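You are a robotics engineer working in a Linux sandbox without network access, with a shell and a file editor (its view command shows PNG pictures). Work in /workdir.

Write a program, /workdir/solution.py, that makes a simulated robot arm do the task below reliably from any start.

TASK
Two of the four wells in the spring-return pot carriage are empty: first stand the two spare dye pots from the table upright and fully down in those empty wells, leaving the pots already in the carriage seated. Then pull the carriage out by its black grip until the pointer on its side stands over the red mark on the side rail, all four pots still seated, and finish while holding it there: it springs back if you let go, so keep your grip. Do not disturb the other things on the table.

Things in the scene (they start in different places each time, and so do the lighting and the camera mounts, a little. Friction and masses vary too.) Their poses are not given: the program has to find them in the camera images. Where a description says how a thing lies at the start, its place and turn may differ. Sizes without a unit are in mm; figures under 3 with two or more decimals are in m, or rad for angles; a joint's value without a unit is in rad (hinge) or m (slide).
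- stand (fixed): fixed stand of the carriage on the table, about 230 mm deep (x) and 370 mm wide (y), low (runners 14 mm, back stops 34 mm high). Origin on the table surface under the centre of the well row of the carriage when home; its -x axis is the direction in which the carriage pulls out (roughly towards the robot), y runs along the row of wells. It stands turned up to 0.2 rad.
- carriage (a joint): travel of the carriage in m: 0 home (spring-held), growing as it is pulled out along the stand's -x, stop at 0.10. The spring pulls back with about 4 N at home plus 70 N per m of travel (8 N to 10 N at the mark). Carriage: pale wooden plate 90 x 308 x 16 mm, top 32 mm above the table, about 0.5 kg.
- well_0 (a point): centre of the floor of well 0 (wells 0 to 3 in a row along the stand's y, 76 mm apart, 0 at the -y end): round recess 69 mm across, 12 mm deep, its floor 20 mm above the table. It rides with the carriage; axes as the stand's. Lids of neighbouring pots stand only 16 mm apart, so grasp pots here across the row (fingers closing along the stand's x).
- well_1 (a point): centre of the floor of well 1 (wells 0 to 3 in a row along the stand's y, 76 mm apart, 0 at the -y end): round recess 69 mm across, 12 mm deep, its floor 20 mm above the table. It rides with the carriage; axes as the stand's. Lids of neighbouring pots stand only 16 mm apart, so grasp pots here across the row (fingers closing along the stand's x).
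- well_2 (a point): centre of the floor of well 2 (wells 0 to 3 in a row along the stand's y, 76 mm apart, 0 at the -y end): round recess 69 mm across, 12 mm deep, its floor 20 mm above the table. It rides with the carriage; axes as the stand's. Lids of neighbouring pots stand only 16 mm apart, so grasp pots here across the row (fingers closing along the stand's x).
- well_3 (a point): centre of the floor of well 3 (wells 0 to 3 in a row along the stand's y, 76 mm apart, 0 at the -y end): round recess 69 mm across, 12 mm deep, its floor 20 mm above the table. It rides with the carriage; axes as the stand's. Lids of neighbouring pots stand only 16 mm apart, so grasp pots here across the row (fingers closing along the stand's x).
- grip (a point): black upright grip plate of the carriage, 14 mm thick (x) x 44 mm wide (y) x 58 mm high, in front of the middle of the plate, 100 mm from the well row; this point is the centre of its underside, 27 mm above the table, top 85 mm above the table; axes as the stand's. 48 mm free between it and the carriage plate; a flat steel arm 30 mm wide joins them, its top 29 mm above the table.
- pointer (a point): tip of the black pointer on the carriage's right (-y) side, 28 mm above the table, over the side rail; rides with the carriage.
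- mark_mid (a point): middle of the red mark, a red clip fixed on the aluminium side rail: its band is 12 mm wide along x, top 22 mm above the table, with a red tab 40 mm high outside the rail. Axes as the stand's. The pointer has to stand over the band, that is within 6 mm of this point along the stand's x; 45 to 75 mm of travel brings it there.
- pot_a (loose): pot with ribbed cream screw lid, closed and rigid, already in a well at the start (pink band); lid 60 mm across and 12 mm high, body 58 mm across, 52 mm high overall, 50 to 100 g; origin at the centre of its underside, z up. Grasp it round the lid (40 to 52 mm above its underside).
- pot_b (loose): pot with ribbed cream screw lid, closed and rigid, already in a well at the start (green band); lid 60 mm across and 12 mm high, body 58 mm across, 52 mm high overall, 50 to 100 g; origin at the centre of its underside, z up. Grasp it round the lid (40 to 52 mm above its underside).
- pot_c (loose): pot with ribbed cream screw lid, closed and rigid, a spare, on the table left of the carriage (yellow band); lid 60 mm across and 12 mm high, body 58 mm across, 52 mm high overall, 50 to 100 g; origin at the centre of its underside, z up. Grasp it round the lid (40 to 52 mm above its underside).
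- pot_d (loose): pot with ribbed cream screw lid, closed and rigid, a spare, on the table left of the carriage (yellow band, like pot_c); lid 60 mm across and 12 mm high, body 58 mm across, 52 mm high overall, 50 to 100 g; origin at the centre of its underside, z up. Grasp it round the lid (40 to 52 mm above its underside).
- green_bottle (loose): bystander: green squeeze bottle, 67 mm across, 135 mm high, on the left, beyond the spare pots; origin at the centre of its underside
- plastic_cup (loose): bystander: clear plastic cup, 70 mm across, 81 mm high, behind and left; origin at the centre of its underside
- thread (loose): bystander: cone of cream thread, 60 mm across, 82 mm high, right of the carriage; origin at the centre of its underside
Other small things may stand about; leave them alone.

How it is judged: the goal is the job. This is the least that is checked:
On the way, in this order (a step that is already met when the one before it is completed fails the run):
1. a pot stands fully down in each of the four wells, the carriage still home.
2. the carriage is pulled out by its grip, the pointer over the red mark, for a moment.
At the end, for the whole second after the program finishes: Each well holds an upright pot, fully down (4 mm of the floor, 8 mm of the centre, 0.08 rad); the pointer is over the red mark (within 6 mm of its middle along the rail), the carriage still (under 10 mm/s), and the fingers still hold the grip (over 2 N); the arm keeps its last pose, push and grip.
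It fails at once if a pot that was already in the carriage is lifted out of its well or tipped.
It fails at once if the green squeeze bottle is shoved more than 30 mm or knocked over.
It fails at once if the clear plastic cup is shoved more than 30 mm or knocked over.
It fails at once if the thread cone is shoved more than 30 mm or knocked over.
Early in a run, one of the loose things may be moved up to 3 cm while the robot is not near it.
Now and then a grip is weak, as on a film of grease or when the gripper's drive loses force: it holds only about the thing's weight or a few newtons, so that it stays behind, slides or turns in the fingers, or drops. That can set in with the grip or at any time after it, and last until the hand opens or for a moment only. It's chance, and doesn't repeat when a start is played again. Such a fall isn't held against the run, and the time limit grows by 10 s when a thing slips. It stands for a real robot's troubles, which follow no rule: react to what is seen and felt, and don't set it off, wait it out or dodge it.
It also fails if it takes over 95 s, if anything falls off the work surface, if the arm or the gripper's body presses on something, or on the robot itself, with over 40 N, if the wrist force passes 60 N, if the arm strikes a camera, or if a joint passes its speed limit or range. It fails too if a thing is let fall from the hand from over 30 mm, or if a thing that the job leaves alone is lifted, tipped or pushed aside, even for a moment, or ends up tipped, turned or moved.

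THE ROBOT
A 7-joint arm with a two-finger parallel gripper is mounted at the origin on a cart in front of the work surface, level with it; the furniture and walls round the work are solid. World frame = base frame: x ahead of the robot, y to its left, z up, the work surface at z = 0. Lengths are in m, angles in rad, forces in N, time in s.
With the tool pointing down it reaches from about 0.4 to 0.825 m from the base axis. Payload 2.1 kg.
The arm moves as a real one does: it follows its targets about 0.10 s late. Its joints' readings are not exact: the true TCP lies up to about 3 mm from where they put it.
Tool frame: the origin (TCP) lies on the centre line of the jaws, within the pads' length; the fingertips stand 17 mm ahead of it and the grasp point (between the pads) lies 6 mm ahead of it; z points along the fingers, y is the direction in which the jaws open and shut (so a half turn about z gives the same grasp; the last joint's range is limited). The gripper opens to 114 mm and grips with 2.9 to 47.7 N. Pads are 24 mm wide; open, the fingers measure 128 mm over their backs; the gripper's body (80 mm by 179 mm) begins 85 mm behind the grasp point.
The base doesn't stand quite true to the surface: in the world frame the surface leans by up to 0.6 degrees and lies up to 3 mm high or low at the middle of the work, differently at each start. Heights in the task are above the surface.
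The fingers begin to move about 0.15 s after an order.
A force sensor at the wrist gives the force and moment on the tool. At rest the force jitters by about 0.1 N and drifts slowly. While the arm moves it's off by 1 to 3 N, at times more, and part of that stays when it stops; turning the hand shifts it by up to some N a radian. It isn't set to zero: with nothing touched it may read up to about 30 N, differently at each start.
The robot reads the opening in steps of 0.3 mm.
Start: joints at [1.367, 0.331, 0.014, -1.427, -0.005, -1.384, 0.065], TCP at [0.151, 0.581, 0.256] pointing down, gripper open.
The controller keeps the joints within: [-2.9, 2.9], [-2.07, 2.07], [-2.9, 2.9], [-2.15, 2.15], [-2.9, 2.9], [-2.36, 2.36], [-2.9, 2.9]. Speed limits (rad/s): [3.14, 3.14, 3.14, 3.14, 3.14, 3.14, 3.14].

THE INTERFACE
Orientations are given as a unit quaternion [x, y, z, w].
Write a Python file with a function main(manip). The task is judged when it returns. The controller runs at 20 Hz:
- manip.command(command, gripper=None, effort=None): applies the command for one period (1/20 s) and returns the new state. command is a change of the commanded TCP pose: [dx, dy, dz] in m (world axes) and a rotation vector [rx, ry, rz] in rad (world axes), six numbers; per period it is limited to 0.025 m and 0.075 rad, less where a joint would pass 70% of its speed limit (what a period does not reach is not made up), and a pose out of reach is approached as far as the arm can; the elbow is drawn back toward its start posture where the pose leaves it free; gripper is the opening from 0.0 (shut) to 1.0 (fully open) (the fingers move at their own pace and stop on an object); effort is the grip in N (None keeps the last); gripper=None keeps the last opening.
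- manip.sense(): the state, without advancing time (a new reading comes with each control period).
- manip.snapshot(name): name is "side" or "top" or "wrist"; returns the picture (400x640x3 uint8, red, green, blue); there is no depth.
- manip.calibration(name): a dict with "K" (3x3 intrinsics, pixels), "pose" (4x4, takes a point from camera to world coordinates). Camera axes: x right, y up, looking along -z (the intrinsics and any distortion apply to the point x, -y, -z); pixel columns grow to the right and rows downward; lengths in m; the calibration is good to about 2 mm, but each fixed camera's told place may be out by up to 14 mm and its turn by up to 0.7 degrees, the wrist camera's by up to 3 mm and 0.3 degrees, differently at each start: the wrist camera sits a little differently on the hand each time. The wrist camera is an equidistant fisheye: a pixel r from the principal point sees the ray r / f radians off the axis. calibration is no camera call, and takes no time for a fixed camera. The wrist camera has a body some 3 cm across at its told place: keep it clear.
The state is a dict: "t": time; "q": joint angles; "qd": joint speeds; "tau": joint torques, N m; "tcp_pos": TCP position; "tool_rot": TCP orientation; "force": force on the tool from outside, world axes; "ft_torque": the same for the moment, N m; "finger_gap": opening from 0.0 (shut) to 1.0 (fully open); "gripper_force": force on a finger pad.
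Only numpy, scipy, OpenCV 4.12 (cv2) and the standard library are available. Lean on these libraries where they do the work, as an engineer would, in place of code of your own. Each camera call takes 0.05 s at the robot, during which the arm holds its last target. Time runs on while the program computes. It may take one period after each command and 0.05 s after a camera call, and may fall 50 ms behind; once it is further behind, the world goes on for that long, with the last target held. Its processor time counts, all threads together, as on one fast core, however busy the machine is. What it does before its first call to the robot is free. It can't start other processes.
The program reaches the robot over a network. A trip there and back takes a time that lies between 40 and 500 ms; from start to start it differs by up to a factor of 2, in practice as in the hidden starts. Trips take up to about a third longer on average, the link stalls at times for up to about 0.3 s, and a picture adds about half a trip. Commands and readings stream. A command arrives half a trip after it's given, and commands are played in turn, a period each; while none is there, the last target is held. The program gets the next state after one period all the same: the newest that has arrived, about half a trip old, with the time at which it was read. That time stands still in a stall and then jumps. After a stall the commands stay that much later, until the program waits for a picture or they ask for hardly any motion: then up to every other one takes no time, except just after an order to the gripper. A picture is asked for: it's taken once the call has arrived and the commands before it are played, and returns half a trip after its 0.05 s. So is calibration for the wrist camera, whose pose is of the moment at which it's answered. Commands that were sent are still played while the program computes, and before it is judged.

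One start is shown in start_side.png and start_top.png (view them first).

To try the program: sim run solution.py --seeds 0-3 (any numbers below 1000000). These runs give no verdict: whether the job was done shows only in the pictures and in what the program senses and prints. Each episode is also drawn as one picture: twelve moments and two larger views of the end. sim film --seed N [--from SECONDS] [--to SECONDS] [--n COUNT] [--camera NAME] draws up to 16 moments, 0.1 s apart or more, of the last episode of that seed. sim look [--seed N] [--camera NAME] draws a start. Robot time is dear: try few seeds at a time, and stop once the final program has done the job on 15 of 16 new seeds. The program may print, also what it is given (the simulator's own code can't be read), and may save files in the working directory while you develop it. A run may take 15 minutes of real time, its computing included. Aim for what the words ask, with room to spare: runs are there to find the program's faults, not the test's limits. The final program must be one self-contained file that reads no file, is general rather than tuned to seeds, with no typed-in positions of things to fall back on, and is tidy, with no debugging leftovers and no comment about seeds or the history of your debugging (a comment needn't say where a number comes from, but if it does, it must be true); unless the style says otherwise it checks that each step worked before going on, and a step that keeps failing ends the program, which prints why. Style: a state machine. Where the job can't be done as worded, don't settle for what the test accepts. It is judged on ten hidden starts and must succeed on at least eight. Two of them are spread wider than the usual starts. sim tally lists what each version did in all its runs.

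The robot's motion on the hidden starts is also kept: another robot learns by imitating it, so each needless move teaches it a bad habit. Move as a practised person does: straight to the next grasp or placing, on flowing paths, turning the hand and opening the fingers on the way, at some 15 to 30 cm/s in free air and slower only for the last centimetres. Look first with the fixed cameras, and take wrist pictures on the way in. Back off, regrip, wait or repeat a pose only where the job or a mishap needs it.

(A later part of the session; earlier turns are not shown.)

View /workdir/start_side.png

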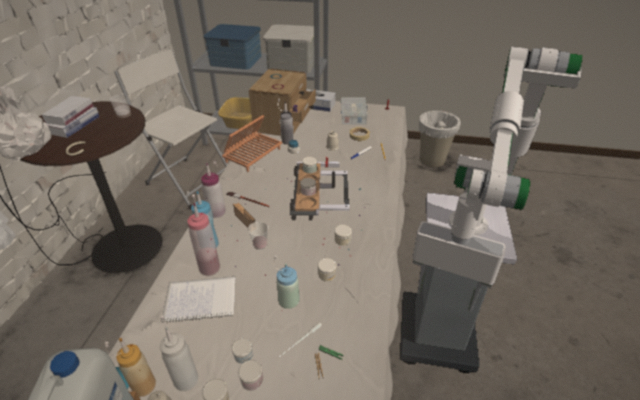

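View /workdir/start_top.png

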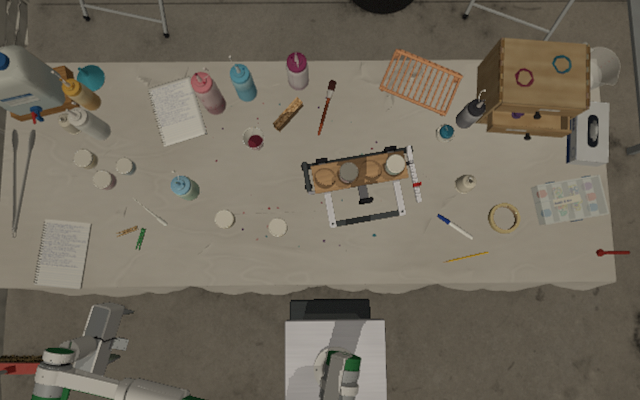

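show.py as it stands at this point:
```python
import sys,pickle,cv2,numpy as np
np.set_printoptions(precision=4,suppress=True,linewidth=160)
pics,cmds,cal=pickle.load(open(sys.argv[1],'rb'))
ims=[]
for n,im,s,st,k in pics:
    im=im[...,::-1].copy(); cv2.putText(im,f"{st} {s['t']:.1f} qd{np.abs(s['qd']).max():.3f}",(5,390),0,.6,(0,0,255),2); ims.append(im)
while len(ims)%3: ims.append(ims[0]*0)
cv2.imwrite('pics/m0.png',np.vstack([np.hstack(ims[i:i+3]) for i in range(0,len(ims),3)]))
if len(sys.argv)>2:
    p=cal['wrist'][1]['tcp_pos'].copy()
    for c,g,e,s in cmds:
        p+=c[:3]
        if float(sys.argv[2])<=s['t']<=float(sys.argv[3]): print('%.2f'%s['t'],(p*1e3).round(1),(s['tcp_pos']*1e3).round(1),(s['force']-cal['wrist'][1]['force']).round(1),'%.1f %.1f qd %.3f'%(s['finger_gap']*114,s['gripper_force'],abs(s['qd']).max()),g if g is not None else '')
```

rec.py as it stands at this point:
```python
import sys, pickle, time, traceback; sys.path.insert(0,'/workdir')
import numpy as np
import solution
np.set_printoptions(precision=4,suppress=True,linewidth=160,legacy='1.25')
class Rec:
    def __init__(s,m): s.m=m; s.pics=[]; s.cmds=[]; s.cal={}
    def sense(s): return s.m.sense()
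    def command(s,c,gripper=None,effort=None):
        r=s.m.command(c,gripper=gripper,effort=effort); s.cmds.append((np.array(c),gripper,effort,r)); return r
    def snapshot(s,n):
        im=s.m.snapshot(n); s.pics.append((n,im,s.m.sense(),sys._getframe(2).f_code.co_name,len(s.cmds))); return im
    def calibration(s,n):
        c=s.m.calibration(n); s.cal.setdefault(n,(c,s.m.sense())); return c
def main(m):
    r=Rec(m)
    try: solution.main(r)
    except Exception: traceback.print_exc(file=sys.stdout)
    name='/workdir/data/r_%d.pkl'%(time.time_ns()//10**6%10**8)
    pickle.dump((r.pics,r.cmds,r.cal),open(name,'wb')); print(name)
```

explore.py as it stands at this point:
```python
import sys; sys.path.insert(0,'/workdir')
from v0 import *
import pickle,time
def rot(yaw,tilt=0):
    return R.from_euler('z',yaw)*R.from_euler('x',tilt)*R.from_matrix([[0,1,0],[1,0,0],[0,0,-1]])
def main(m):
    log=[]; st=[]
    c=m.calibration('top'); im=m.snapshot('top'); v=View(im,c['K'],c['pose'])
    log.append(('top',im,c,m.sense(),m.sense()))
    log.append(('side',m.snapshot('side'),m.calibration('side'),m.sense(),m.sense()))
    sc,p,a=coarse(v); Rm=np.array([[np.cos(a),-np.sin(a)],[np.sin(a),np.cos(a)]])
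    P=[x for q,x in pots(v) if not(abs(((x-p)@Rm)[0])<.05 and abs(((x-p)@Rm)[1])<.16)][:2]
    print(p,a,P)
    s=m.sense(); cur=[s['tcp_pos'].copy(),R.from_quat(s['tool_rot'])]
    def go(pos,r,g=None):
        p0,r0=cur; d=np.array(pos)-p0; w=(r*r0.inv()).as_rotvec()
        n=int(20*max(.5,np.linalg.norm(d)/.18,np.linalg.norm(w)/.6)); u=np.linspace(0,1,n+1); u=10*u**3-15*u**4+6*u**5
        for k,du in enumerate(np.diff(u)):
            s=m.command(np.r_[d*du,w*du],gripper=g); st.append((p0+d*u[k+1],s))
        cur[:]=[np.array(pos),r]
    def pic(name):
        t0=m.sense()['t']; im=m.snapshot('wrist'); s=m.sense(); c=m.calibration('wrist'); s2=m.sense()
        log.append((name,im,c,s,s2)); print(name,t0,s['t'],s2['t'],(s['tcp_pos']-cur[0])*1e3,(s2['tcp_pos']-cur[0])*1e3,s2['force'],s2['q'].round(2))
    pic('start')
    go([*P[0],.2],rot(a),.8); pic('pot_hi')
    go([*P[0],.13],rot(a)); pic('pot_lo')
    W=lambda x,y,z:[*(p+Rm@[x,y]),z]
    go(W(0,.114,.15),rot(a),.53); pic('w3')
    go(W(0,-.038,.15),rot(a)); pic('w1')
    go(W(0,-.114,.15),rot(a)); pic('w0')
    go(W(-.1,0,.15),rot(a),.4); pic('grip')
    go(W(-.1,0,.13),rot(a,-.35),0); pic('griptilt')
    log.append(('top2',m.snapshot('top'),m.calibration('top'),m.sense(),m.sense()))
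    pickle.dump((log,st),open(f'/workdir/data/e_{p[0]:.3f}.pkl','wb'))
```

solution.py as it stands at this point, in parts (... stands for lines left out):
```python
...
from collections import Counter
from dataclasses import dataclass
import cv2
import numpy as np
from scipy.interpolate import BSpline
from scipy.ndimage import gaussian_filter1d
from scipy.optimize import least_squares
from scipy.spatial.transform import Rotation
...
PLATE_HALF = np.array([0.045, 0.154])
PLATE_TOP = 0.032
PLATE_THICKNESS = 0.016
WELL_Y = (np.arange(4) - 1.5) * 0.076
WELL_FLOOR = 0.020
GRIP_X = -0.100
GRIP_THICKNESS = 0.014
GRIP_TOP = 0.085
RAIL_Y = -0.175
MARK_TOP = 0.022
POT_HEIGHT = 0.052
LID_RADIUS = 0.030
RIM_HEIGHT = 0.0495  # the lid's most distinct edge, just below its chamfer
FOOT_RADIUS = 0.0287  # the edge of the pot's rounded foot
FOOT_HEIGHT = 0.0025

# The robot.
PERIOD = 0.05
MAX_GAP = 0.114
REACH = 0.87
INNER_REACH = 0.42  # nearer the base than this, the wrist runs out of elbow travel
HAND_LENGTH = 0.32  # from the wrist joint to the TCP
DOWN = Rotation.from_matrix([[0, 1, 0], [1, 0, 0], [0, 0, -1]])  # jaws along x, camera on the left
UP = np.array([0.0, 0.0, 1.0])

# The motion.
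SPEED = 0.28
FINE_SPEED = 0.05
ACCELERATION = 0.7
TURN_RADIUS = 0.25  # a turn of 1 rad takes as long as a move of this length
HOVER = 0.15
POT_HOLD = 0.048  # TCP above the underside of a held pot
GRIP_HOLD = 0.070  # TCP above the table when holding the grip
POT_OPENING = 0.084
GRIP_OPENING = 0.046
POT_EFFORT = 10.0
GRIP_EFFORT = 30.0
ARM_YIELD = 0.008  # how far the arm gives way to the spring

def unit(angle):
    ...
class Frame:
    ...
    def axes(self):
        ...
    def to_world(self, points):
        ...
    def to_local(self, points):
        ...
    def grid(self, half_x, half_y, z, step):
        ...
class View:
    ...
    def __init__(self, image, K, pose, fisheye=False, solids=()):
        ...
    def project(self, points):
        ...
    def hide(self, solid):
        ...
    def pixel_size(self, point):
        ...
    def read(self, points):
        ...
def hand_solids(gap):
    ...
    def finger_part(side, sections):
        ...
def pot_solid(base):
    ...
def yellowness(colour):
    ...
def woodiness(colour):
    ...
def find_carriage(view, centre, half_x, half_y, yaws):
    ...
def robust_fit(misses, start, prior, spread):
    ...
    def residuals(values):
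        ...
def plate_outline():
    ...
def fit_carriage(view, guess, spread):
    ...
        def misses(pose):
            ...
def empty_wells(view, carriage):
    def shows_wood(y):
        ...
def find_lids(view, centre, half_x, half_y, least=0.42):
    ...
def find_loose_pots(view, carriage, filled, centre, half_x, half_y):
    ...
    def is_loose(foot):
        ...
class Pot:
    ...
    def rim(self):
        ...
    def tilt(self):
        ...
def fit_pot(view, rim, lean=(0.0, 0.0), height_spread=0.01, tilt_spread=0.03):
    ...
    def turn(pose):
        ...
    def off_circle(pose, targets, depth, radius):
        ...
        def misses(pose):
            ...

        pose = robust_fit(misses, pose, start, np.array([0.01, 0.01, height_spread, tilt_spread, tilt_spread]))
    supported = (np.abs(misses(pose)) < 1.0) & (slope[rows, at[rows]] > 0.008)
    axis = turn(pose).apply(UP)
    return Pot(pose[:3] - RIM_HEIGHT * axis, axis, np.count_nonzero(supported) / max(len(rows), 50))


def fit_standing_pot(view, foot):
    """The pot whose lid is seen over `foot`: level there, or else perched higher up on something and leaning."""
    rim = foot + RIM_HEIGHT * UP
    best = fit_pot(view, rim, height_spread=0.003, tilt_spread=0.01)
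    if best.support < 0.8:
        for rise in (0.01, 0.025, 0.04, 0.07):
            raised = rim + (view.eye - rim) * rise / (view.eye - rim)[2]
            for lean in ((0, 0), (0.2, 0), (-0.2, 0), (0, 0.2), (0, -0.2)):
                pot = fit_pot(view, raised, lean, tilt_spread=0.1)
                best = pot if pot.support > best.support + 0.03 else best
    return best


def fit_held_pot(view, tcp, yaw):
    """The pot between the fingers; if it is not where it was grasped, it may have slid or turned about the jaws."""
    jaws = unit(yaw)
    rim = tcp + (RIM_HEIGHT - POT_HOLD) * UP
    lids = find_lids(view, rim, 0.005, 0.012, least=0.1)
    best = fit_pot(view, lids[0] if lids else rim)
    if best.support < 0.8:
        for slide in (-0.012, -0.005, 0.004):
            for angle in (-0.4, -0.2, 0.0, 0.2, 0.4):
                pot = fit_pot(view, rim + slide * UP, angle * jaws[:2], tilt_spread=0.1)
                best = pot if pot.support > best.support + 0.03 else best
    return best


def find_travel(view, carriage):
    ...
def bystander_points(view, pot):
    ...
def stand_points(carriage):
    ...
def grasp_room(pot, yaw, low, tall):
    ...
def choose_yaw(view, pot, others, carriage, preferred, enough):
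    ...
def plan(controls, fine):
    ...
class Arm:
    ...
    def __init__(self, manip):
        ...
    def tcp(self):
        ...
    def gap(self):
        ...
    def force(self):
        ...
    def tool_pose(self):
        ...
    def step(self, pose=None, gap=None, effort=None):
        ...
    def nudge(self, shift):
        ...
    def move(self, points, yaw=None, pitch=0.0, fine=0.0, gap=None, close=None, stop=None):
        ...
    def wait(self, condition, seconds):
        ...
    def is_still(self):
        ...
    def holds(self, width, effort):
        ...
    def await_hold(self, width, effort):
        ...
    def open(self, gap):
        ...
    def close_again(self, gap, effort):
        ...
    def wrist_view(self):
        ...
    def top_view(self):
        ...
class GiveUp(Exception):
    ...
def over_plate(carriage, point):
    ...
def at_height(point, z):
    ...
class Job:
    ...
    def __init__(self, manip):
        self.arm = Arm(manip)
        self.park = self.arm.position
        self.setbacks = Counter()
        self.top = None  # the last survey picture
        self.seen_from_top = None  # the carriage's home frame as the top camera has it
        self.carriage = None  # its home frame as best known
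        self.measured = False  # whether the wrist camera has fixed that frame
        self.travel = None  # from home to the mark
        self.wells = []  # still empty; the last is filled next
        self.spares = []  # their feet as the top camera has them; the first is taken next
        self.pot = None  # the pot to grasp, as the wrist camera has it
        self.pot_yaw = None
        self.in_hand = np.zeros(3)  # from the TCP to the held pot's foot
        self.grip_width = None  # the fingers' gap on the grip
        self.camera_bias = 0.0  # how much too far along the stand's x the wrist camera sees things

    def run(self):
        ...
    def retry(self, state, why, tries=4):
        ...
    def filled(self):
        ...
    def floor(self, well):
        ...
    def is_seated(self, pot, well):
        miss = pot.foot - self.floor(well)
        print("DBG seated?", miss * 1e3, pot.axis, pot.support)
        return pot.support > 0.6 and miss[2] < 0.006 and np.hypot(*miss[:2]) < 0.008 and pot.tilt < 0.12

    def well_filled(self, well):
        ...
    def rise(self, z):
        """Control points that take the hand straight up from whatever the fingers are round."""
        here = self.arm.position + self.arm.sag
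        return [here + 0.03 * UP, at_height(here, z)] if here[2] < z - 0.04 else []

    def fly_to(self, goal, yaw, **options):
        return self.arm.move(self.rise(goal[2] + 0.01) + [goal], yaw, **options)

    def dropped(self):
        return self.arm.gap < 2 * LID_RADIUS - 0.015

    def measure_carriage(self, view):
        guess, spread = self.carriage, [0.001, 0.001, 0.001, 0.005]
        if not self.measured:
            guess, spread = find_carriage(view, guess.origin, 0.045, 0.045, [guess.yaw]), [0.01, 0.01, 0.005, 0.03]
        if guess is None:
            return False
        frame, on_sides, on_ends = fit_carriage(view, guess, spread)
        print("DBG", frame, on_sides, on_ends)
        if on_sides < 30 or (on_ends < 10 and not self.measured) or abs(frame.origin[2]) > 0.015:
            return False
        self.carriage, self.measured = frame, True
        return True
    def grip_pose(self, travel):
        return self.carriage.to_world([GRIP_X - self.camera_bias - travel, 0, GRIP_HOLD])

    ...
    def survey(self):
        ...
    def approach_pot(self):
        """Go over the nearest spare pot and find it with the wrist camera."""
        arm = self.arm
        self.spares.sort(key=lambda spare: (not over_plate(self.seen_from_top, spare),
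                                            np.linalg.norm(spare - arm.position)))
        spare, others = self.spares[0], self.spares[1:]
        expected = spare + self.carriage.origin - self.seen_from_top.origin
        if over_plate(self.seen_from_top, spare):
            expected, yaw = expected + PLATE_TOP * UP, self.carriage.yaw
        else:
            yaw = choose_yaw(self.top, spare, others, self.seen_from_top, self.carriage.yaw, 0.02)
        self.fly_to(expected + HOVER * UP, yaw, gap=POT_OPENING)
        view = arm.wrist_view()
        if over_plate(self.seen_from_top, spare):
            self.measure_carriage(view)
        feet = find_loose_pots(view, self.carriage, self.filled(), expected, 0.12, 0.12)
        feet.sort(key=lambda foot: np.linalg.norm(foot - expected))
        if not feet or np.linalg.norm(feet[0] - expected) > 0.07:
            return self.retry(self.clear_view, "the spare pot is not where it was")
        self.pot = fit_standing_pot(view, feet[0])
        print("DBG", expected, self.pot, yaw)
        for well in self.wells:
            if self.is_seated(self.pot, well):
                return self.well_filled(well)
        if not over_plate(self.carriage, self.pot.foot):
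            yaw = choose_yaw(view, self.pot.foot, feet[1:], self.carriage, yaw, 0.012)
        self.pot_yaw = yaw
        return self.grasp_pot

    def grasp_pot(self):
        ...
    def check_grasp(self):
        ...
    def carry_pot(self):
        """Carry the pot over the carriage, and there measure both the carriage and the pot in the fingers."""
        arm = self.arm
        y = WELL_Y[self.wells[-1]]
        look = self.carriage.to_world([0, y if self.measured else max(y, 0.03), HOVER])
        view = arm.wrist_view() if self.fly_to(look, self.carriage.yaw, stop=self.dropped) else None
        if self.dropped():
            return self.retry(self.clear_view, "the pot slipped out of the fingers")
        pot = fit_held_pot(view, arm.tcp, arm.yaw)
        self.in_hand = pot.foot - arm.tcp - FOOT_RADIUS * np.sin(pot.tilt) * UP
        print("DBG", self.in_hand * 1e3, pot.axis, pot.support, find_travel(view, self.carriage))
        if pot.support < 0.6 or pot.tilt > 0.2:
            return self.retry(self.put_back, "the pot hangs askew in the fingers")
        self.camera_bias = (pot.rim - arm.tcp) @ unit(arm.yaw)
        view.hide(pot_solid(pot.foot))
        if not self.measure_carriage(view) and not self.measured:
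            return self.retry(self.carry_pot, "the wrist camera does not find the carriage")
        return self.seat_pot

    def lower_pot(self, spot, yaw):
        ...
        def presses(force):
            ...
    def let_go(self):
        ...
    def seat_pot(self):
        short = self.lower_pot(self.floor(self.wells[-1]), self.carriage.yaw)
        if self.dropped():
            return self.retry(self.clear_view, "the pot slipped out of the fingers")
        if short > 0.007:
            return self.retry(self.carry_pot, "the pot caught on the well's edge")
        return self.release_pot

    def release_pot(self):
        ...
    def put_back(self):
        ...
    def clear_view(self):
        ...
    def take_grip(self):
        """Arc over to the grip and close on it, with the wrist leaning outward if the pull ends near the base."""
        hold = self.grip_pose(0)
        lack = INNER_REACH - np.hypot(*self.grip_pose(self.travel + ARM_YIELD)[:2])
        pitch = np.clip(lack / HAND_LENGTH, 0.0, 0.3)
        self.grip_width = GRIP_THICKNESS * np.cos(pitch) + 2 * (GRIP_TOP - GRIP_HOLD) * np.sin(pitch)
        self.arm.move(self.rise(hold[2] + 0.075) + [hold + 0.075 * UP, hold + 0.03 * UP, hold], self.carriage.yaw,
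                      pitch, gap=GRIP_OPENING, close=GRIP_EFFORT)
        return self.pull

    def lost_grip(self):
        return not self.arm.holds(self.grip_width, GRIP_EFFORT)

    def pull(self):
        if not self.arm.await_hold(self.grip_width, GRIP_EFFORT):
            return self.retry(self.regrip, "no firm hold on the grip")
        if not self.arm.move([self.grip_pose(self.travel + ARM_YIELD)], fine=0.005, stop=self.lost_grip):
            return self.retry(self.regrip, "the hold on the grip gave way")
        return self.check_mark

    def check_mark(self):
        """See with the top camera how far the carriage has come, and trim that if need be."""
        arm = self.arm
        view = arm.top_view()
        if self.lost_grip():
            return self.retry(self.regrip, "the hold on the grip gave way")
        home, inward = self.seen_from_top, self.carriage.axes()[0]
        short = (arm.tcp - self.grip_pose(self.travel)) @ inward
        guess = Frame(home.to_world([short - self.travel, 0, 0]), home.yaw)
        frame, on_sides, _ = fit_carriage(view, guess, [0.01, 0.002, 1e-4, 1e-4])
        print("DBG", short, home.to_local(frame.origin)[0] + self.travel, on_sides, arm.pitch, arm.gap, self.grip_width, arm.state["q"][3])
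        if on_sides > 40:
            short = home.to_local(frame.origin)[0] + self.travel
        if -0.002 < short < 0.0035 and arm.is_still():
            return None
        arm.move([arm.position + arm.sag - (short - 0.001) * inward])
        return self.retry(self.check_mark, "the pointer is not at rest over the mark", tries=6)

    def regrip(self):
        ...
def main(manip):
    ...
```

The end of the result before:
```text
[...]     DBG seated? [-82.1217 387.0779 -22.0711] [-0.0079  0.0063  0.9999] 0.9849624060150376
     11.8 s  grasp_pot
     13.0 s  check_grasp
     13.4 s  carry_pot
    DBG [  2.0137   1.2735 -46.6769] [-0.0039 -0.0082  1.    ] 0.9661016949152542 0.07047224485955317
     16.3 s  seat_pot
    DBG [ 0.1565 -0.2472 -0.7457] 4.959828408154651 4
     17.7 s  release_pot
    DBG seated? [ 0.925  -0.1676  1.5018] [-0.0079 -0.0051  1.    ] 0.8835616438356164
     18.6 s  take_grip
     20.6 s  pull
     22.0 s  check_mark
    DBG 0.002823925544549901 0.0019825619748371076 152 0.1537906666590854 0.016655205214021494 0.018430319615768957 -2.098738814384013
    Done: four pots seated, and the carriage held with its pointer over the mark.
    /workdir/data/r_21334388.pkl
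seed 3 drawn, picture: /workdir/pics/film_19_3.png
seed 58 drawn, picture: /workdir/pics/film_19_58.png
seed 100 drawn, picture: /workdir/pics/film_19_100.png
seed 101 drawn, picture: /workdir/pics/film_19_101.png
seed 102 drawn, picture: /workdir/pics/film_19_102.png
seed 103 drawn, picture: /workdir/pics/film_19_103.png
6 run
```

```bash
cd /workdir; cat > slips.py <<'E'
import sys,pickle,numpy as np
for f in sys.argv[1:]:
    pics,cmds,cal=pickle.load(open(f,'rb')); out=[]; last=None
    for c,g,e,s in cmds:
        k=(round(s['gripper_force']),round(s['finger_gap']*114))
        if s['gripper_force']>0 and k!=last: out.append('%.1f:%dN/%d'%(s['t'],*k))
        last=k
    print(f,' '.join(out))
E
python3 slips.py data/r_21[13]*.pkl; python3 show.py data/r_21315070.pkl; sim tally | tail -4
```

View /workdir/pics/m0.png

View /workdir/pics/film_19_3.png

```text
data/r_21118967.pkl 4.3:10N/60 8.6:0N/61 12.6:10N/60 19.0:30N/14
data/r_21119701.pkl 4.8:10N/60 13.0:1N/61 13.0:10N/60 16.8:2N/60 19.2:30N/14 19.8:31N/14
data/r_21119708.pkl 4.1:10N/60 8.6:0N/61 13.2:10N/60 18.0:0N/61 20.5:2N/15 20.6:30N/14 21.0:31N/14
data/r_21124554.pkl 4.8:0N/63 4.9:10N/60 13.6:1N/61 13.6:10N/60 21.6:30N/14
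data/r_21130825.pkl 4.2:10N/60
data/r_21137761.pkl 4.8:10N/60 13.4:0N/61 13.5:10N/60 21.1:30N/14
data/r_21312852.pkl 4.2:10N/60 11.9:10N/60 18.3:30N/15 18.9:30N/14 19.0:29N/14
data/r_21315070.pkl 4.8:10N/60 13.3:10N/60 13.4:9N/60 13.5:7N/60 13.5:6N/60 13.8:10N/60 20.8:3N/19 20.9:29N/19 21.3:29N/18 21.6:28N/18
data/r_21316537.pkl 4.1:10N/60 14.7:10N/60 22.3:30N/16 22.8:29N/16
data/r_21319877.pkl 4.6:10N/60 8.9:0N/61 13.0:10N/60 20.0:2N/17 20.0:30N/14 20.5:31N/14
data/r_21331889.pkl 5.0:0N/63 5.1:10N/60 13.8:1N/61 13.9:10N/60 21.0:0N/17 21.1:30N/14
data/r_21334388.pkl 4.8:10N/60 13.3:1N/65 13.4:10N/60 21.0:30N/17 21.5:29N/17 21.7:28N/17
version 1, probe.py: 1 runs, on seeds 0; peak wrist force 0 N, highest fall 0 mm, largest shift of a thing to be left alone 0 mm
version 2, explore.py: 1 runs, on seeds 23; peak wrist force 2 N, highest fall 0 mm, largest shift of a thing to be left alone 0 mm
version 3, rec.py: 17 runs, on seeds 1,3,12,23,41,58,66,76,90,100-103; peak wrist force 54 N, highest fall 1 mm, largest shift of a thing to be left alone 0 mm
The program as it stands hasn't run.
```

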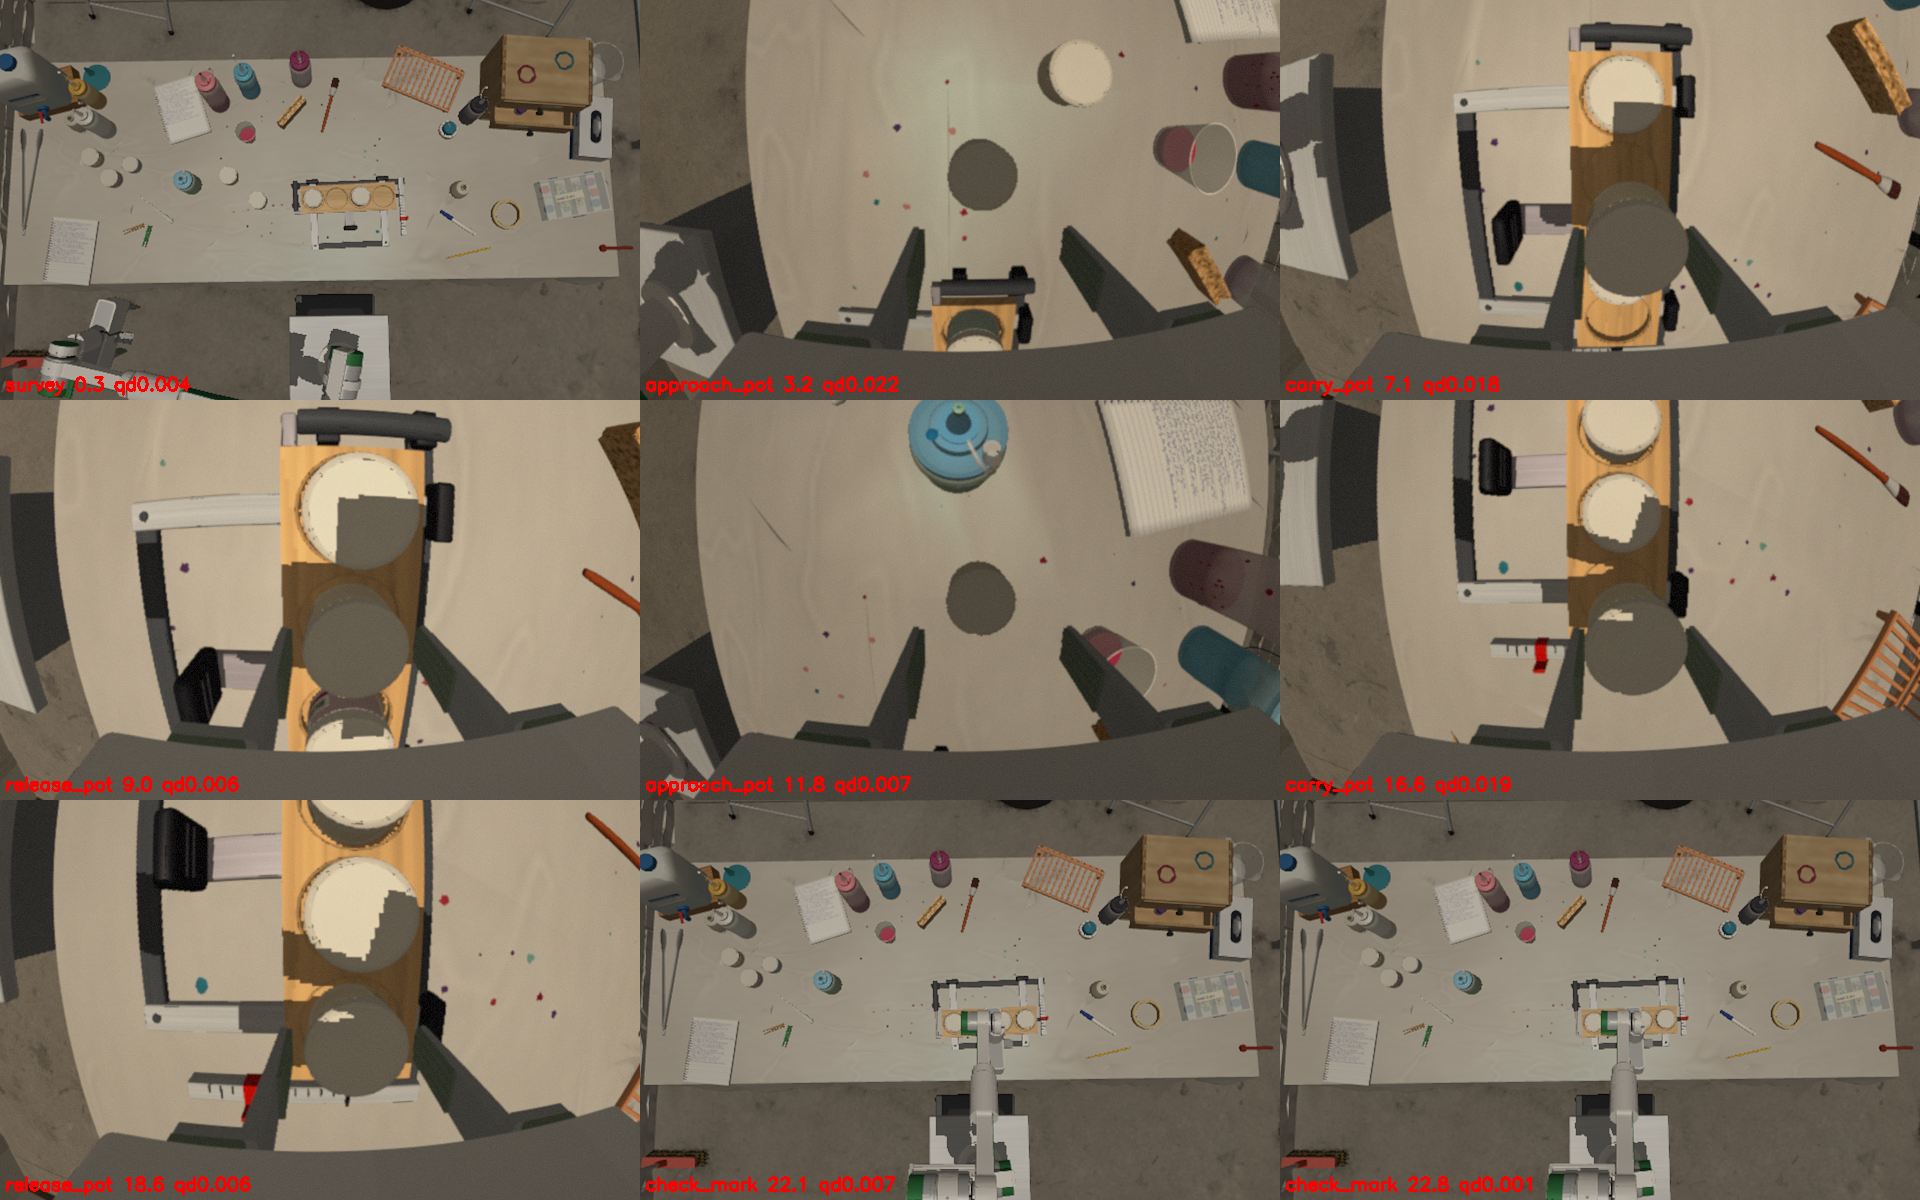

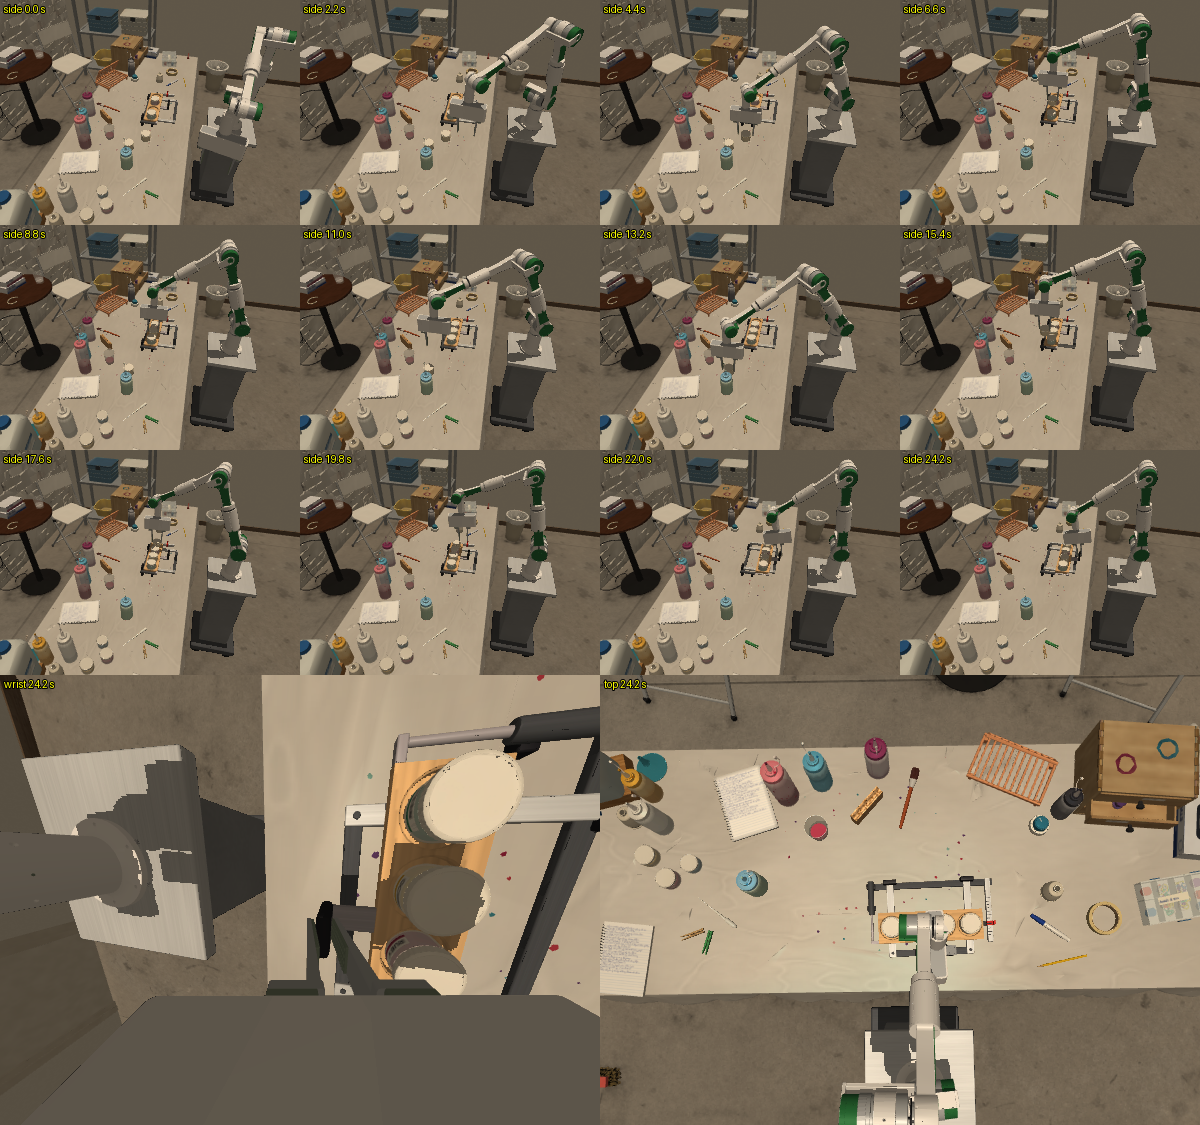

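```bash
cd /workdir; python3 - <<'E'
s=open('solution.py').read()
def sub(a,b):
    global s
    assert s.count(a)==1,a
    s=s.replace(a,b)
sub("GRIP_TOP = 0.085\n","")
sub("MAX_GAP = 0.114\n","MAX_GAP = 0.114\nPAD_AHEAD = 0.006  # from the TCP to the middle of the pads\nPAD_LENGTH = 0.02\n")
sub("POT_HOLD = 0.048","POT_HOLD = 0.049")
sub("GRIP_HOLD = 0.070","GRIP_HOLD = 0.068")
sub('''        hold = self.grip_pose(0)
        lack = INNER_REACH - np.hypot(*self.grip_pose(self.travel + ARM_YIELD)[:2])
        pitch = np.clip(lack / HAND_LENGTH, 0.0, 0.3)
        self.grip_width = GRIP_THICKNESS * np.cos(pitch) + 2 * (GRIP_TOP - GRIP_HOLD) * np.sin(pitch)
''','''        lack = INNER_REACH - np.hypot(*self.grip_pose(self.travel + ARM_YIELD)[:2])
        self.pitch = np.clip(lack / HAND_LENGTH, 0.0, 0.3)
        hold = self.grip_pose(0)
''')
sub("                      pitch, gap=GRIP_OPENING","                      self.pitch, gap=GRIP_OPENING")
sub('''    def lost_grip(self):
        return not self.arm.holds(self.grip_width, GRIP_EFFORT)

''','')
sub('''        return self.carriage.to_world([GRIP_X - self.camera_bias - travel, 0, GRIP_HOLD])
''','''        x = GRIP_X - self.camera_bias + PAD_AHEAD * np.sin(self.pitch) - travel
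        return self.carriage.to_world([x, 0, GRIP_HOLD])

    def grip_width(self):
        return GRIP_THICKNESS * np.cos(self.pitch) + PAD_LENGTH * np.sin(self.pitch)

    def lost_grip(self):
        return not self.arm.holds(self.grip_width(), GRIP_EFFORT)
''')
sub("await_hold(self.grip_width,","await_hold(self.grip_width(),")
sub("arm.gap, self.grip_width,","arm.gap, self.grip_width(),")
sub("self.grip_width = None  # the fingers' gap on the grip","self.pitch = 0.0  # of the hand on the grip")
i=s.index('def fit_standing_pot'); j=s.index('def fit_held_pot')
s=s[:i]+'''def fit_standing_pot(view, foot, on_table):
    """The pot whose lid is seen over `foot`: level on the table, or else perched on something and maybe leaning."""
    rim = foot + RIM_HEIGHT * UP
    best = fit_pot(view, rim, height_spread=0.0007 if on_table else 0.01, tilt_spread=0.01)
    if best.support < 0.8 or not on_table:
        for height in (0.01, 0.025, 0.04, 0.07):
            raised = rim + (view.eye - rim) * (height - foot[2]) / (view.eye - rim)[2]
            for lean in ((0, 0), (0.2, 0), (-0.2, 0), (0, 0.2), (0, -0.2)):
                pot = fit_pot(view, raised, lean, tilt_spread=0.1)
                best = pot if pot.support > best.support + 0.03 else best
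    return best


'''+s[j:]
sub('''        self.pot = fit_standing_pot(view, feet[0])
''','''        on_table = not over_plate(self.carriage, feet[0])
        self.pot = fit_standing_pot(view, feet[0], on_table)
''')
sub('''        if not over_plate(self.carriage, self.pot.foot):
            yaw = choose_yaw(view, self.pot.foot, feet[1:], self.carriage, yaw, 0.012)
        self.pot_yaw = yaw
''','''        self.pot_yaw = self.carriage.yaw
        if on_table:
            self.pot_yaw = choose_yaw(view, self.pot.foot, feet[1:], self.carriage, yaw, 0.012)
''')
s=s.replace('''return self.retry(self.clear_view, "the pot slipped out of the fingers")''','return self.pot_lost()')
sub('''    def dropped(self):
        return self.arm.gap < 2 * LID_RADIUS - 0.015
''','''    def dropped(self):
        """Whether the fingers have lost the pot; notes where the hand last had it."""
        if self.arm.gap > 2 * LID_RADIUS - 0.005:
            self.last_held_at = self.arm.tcp
        return self.arm.gap < 2 * LID_RADIUS - 0.015

    def pot_lost(self):
        self.spares[0] = at_height(self.last_held_at - self.carriage.origin + self.seen_from_top.origin, 0.0)
        return self.retry(self.approach_pot, "the pot slipped out of the fingers")
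''')
sub("        self.pitch = 0.0  # of the hand","        self.last_held_at = self.arm.tcp\n        self.pitch = 0.0  # of the hand")
sub('''        print("DBG seated?", miss * 1e3, pot.axis, pot.support)''','''        if abs(miss[1]) < .03: print("DBG seated?", miss * 1e3, pot.axis, pot.support)''')
open('solution.py','w').write(s)
E
cat > inj.py <<'E'
import sys; sys.path.insert(0,'/workdir')
import rec, numpy as np
class Inj:
    """faults: list of (state name, nth entry of it, periods into it, kind)"""
    def __init__(s,m,faults): s.m=m; s.faults=faults; s.cur=None; s.n={}; s.k=0; s.drop=None; s.weak=False; s.fake=False
    def __getattr__(s,n): return getattr(s.m,n)
    def fix(s,r):
        r=dict(r)
        if s.fake and abs(r['finger_gap']*114-60)>1.5: r['finger_gap']=0.0
        return r
    def sense(s): return s.fix(s.m.sense())
    def command(s,c,gripper=None,effort=None):
        f=sys._getframe()
        while f.f_back.f_code.co_name!='run': f=f.f_back
        name=f.f_code.co_name
        if name!=s.cur: s.cur=name; s.n[name]=s.n.get(name,0)+1; s.k=0
        s.k+=1
        if gripper: s.fake=False; s.weak=False
        for st,n,k,kind in s.faults:
            if (st,n,k)==(name,s.n[name],s.k):
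                print('INJECT',kind,st,s.m.sense()['t'])
                if kind=='drop': gripper=.58; s.fake=True
                else: s.weak=True
        if s.weak: effort=2.9
        return s.fix(s.m.command(c,gripper=gripper,effort=effort))
def run(m,faults): rec.main(Inj(m,faults))
E
mk(){ printf "import sys; sys.path.insert(0,'/workdir')\nimport inj\ndef main(m): inj.run(m,$2)\n" > $1; }
mk f1.py "[('carry_pot',1,1,'drop'),('carry_pot',2,18,'drop'),('seat_pot',2,6,'drop'),('pull',1,16,'weak')]"
mk f2.py "[('grasp_pot',1,5,'none'),('carry_pot',1,36,'drop')]"
sed -i "s/('grasp_pot',1,5,'none'),//" f2.py
mk f3.py "[('seat_pot',1,1,'drop'),('carry_pot',2,32,'drop')]"
(sim run f1.py --seeds 102; sim run f2.py --seeds 100;  sim run f3.py --seeds 103) | grep -v "Frame(" | cut -c1-190
```

```text
seed 102: ran (41.43 s, 0.82 s of it while the program computed)
  peaks (forces smoothed over 0.04 s; joint_speed as a share of its limit): {'wrist_N': 19.5, 'joint_speed': 0.33}
  printed:
      0.0 s  survey
      0.4 s  approach_pot
    DBG [0.602 0.382 0.   ] Pot(foot=array([ 0.5964,  0.3839, -0.0028]), axis=array([-0.0046, -0.0024,  1.    ]), support=0.8345864661654135) -0.0780105133808569
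      3.4 s  grasp_pot
      4.6 s  check_grasp
      5.1 s  carry_pot
    INJECT drop carry_pot 5.1
             the pot slipped out of the fingers
      5.8 s  approach_pot
    DBG [0.5964 0.3836 0.    ] Pot(foot=array([ 0.5964,  0.382 , -0.0023]), axis=array([-0.0021,  0.0026,  1.    ]), support=0.8832116788321168) -0.0780105133808569
      7.3 s  grasp_pot
      8.5 s  check_grasp
      8.8 s  carry_pot
    INJECT drop carry_pot 9.6833
             the pot slipped out of the fingers
     10.3 s  approach_pot
    DBG [0.558 0.296 0.   ] Pot(foot=array([ 0.5768,  0.2969, -0.0024]), axis=array([-0.0022,  0.0002,  1.    ]), support=0.8888888888888888) -0.4780105133808569
     11.7 s  grasp_pot
     13.2 s  check_grasp
     13.6 s  carry_pot
    DBG [ -0.1649   0.7484 -47.2998] [-0.0041 -0.013   0.9999] 0.9224137931034483 None
     16.0 s  seat_pot
    DBG [-0.2549  0.5482  0.5437] 8.528166613859645 2
     17.4 s  release_pot
    DBG seated? [1.6066 1.1117 1.5785] [-0.0209 -0.0198  0.9996] 0.8289473684210527
     18.1 s  approach_pot
             the spare pot is not where it was
     20.5 s  clear_view
     23.4 s  survey
     23.8 s  approach_pot
    DBG [ 0.5078  0.2731 -0.0028] Pot(foot=array([ 0.5146,  0.2798, -0.0044]), axis=array([-0.0063, -0.0021,  1.    ]), support=0.8809523809523809) -0.06848837609569604
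     26.7 s  grasp_pot
     27.9 s  check_grasp
     28.3 s  carry_pot
    DBG [  1.0578  -1.0878 -47.1673] [-0.0225 -0.0067  0.9997] 0.8362068965517241 None
     31.1 s  seat_pot
    INJECT drop seat_pot 31.3833
    DBG [-0.8236 -0.6141 36.4154] 1.0552437461274673 0
             the pot slipped out of the fingers
     32.0 s  approach_pot
    DBG [ 0.5649 -0.0542  0.0293] Pot(foot=array([ 0.5618, -0.0514,  0.0184]), axis=array([ 0.005 , -0.0124,  0.9999]), support=0.9708029197080292) -0.06767004103392955
    DBG seated? [-3.8252  3.8408  0.8339] [ 0.005  -0.0124  0.9999] 0.9708029197080292
     33.5 s  take_grip
     35.2 s  pull
    INJECT weak pull 35.9917
             the hold on the grip gave way
     36.4 s  regrip
     38.0 s  pull
     39.6 s  check_mark
    DBG -0.002057929072038828 -0.0019773949719253114 169 0.02686246510518204 0.014070776818742295 0.014532133851476359 -2.1003562546257526
    Done: four pots seated, and the carriage held with its pointer over the mark.
    /workdir/data/r_21431298.pkl
seed 102 drawn, picture: /workdir/pics/film_20_102.png
1 run
seed 100: ran (28.13 s, 0.56 s of it while the program computed)
  peaks (forces smoothed over 0.04 s; joint_speed as a share of its limit): {'wrist_N': 9.28, 'joint_speed': 0.33}
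  printed:
      0.0 s  survey
      0.3 s  approach_pot
    DBG [0.418 0.222 0.   ] Pot(foot=array([ 0.405 ,  0.2514, -0.0018]), axis=array([-0.0054, -0.0096,  0.9999]), support=0.8666666666666667) -0.1826434968774073
      3.0 s  grasp_pot
      4.3 s  check_grasp
      4.6 s  carry_pot
    INJECT drop carry_pot 6.3333
             the pot slipped out of the fingers
      6.8 s  approach_pot
    DBG [0.5694 0.0325 0.032 ] Pot(foot=array([ 0.5724, -0.0406,  0.0216]), axis=array([-0.0251,  0.3378,  0.9409]), support=1.0) -0.1826434968774073
    DBG seated? [  1.0766 -21.4099   0.8652] [-0.0251  0.3378  0.9409] 1.0
      8.0 s  grasp_pot
      9.7 s  check_grasp
     10.0 s  carry_pot
    DBG [  0.5079 -11.5338 -53.9021] [0.005  0.1292 0.9916] 0.8404255319148937 None
     11.3 s  seat_pot
    DBG [-0.255  -0.3144 -8.3133] 3.4799287386176805 29
     14.0 s  release_pot
    DBG seated? [-4.0618 -4.1937 -5.6131] [ 0.0095 -0.0055  0.9999] 0.9047619047619048
     14.7 s  approach_pot
    DBG [0.5798 0.269  0.0012] Pot(foot=array([0.5778, 0.267 , 0.0005]), axis=array([-0.0013,  0.0086,  1.    ]), support=0.9548872180451128) -0.17549372123246637
     17.0 s  grasp_pot
     18.2 s  check_grasp
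     18.5 s  carry_pot
    DBG [  0.2673   0.3616 -50.0055] [0.0018 0.0108 0.9999] 0.9285714285714286 None
     21.1 s  seat_pot
    DBG [ 0.9214  0.5471 -1.2285] 4.945755690946958 2
     22.4 s  release_pot
    DBG seated? [1.0345 1.4092 0.6556] [0.0067 0.002  1.    ] 0.9060402684563759
     23.2 s  take_grip
     25.2 s  pull
     26.5 s  check_mark
    DBG 0.001240247211149169 0.001305286850793716 181 0.0 0.014070776818742295 0.014 -2.083161486205316
    Done: four pots seated, and the carriage held with its pointer over the mark.
    /workdir/data/r_21464929.pkl
seed 100 drawn, picture: /workdir/pics/film_21_100.png
1 run
seed 103: ran (26.69 s, 0.96 s of it while the program computed)
  peaks (forces smoothed over 0.04 s; joint_speed as a share of its limit): {'wrist_N': 11.82, 'joint_speed': 0.26}
  printed:
      0.0 s  survey
      0.4 s  approach_pot
    DBG [0.374 0.282 0.   ] Pot(foot=array([ 0.3756,  0.2559, -0.0015]), axis=array([-0.0087,  0.0067,  0.9999]), support=0.9870967741935484) 0.14597596942692886
      3.2 s  grasp_pot
      4.4 s  check_grasp
      4.8 s  carry_pot
             the pot slipped out of the fingers
      5.6 s  approach_pot
    DBG [0.3718 0.255  0.    ] Pot(foot=array([ 0.3734,  0.2542, -0.0012]), axis=array([-0.0088,  0.0054,  0.9999]), support=0.9784172661870504) 0.14597596942692886
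      7.0 s  grasp_pot
      8.2 s  check_grasp
      8.5 s  carry_pot
    INJECT drop carry_pot 10.0583
             the pot slipped out of the fingers
     10.8 s  approach_pot
    DBG [0.5341 0.1016 0.032 ] Pot(foot=array([0.5399, 0.0637, 0.0046]), axis=array([ 0.0226, -0.0028,  0.9997]), support=0.8209876543209876) 0.14597596942692886
    DBG seated? [ -3.5363  -5.8096 -14.4808] [ 0.0226 -0.0028  0.9997] 0.8209876543209876
     12.1 s  approach_pot
    DBG [ 0.4851  0.3064 -0.0009] Pot(foot=array([ 0.4852,  0.3044, -0.0017]), axis=array([-0.0065,  0.0079,  0.9999]), support=0.9848484848484849) 0.1539297740354908
     14.3 s  grasp_pot
     15.5 s  check_grasp
     15.8 s  carry_pot
    DBG [  2.1878   0.8981 -48.7591] [-0.0067 -0.006   1.    ] 0.9831932773109243 0.07000797050510217
     18.9 s  seat_pot
    INJECT drop seat_pot 18.85
    DBG [ 3.439   0.9295 77.0963] 1.380297079150374 0
             the pot slipped out of the fingers
     19.4 s  approach_pot
    DBG [ 0.5669 -0.0804  0.0312] Pot(foot=array([ 0.5666, -0.0848,  0.0194]), axis=array([-0.0009,  0.0079,  1.    ]), support=0.9640287769784173) 0.14812126709760756
    DBG seated? [ 0.1895 -2.3201 -0.2559] [-0.0009  0.0079  1.    ] 0.9640287769784173
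     20.8 s  take_grip
     22.7 s  pull
     24.1 s  check_mark
    DBG 0.004274759548034246 0.005254827558790309 151 0.15131981102200817 0.01694236392460807 0.01685488167236556 -2.1002473744768735
             the pointer is not at rest over the mark
     24.9 s  check_mark
    DBG 0.00023010869502815138 0.0011330733991453679 151 0.15131981102200817 0.01694236392460807 0.01685488167236556 -2.108168811418069
    Done: four pots seated, and the carriage held with its pointer over the mark.
    /workdir/data/r_21498806.pkl
seed 103 drawn, picture: /workdir/pics/film_22_103.png
1 run
```

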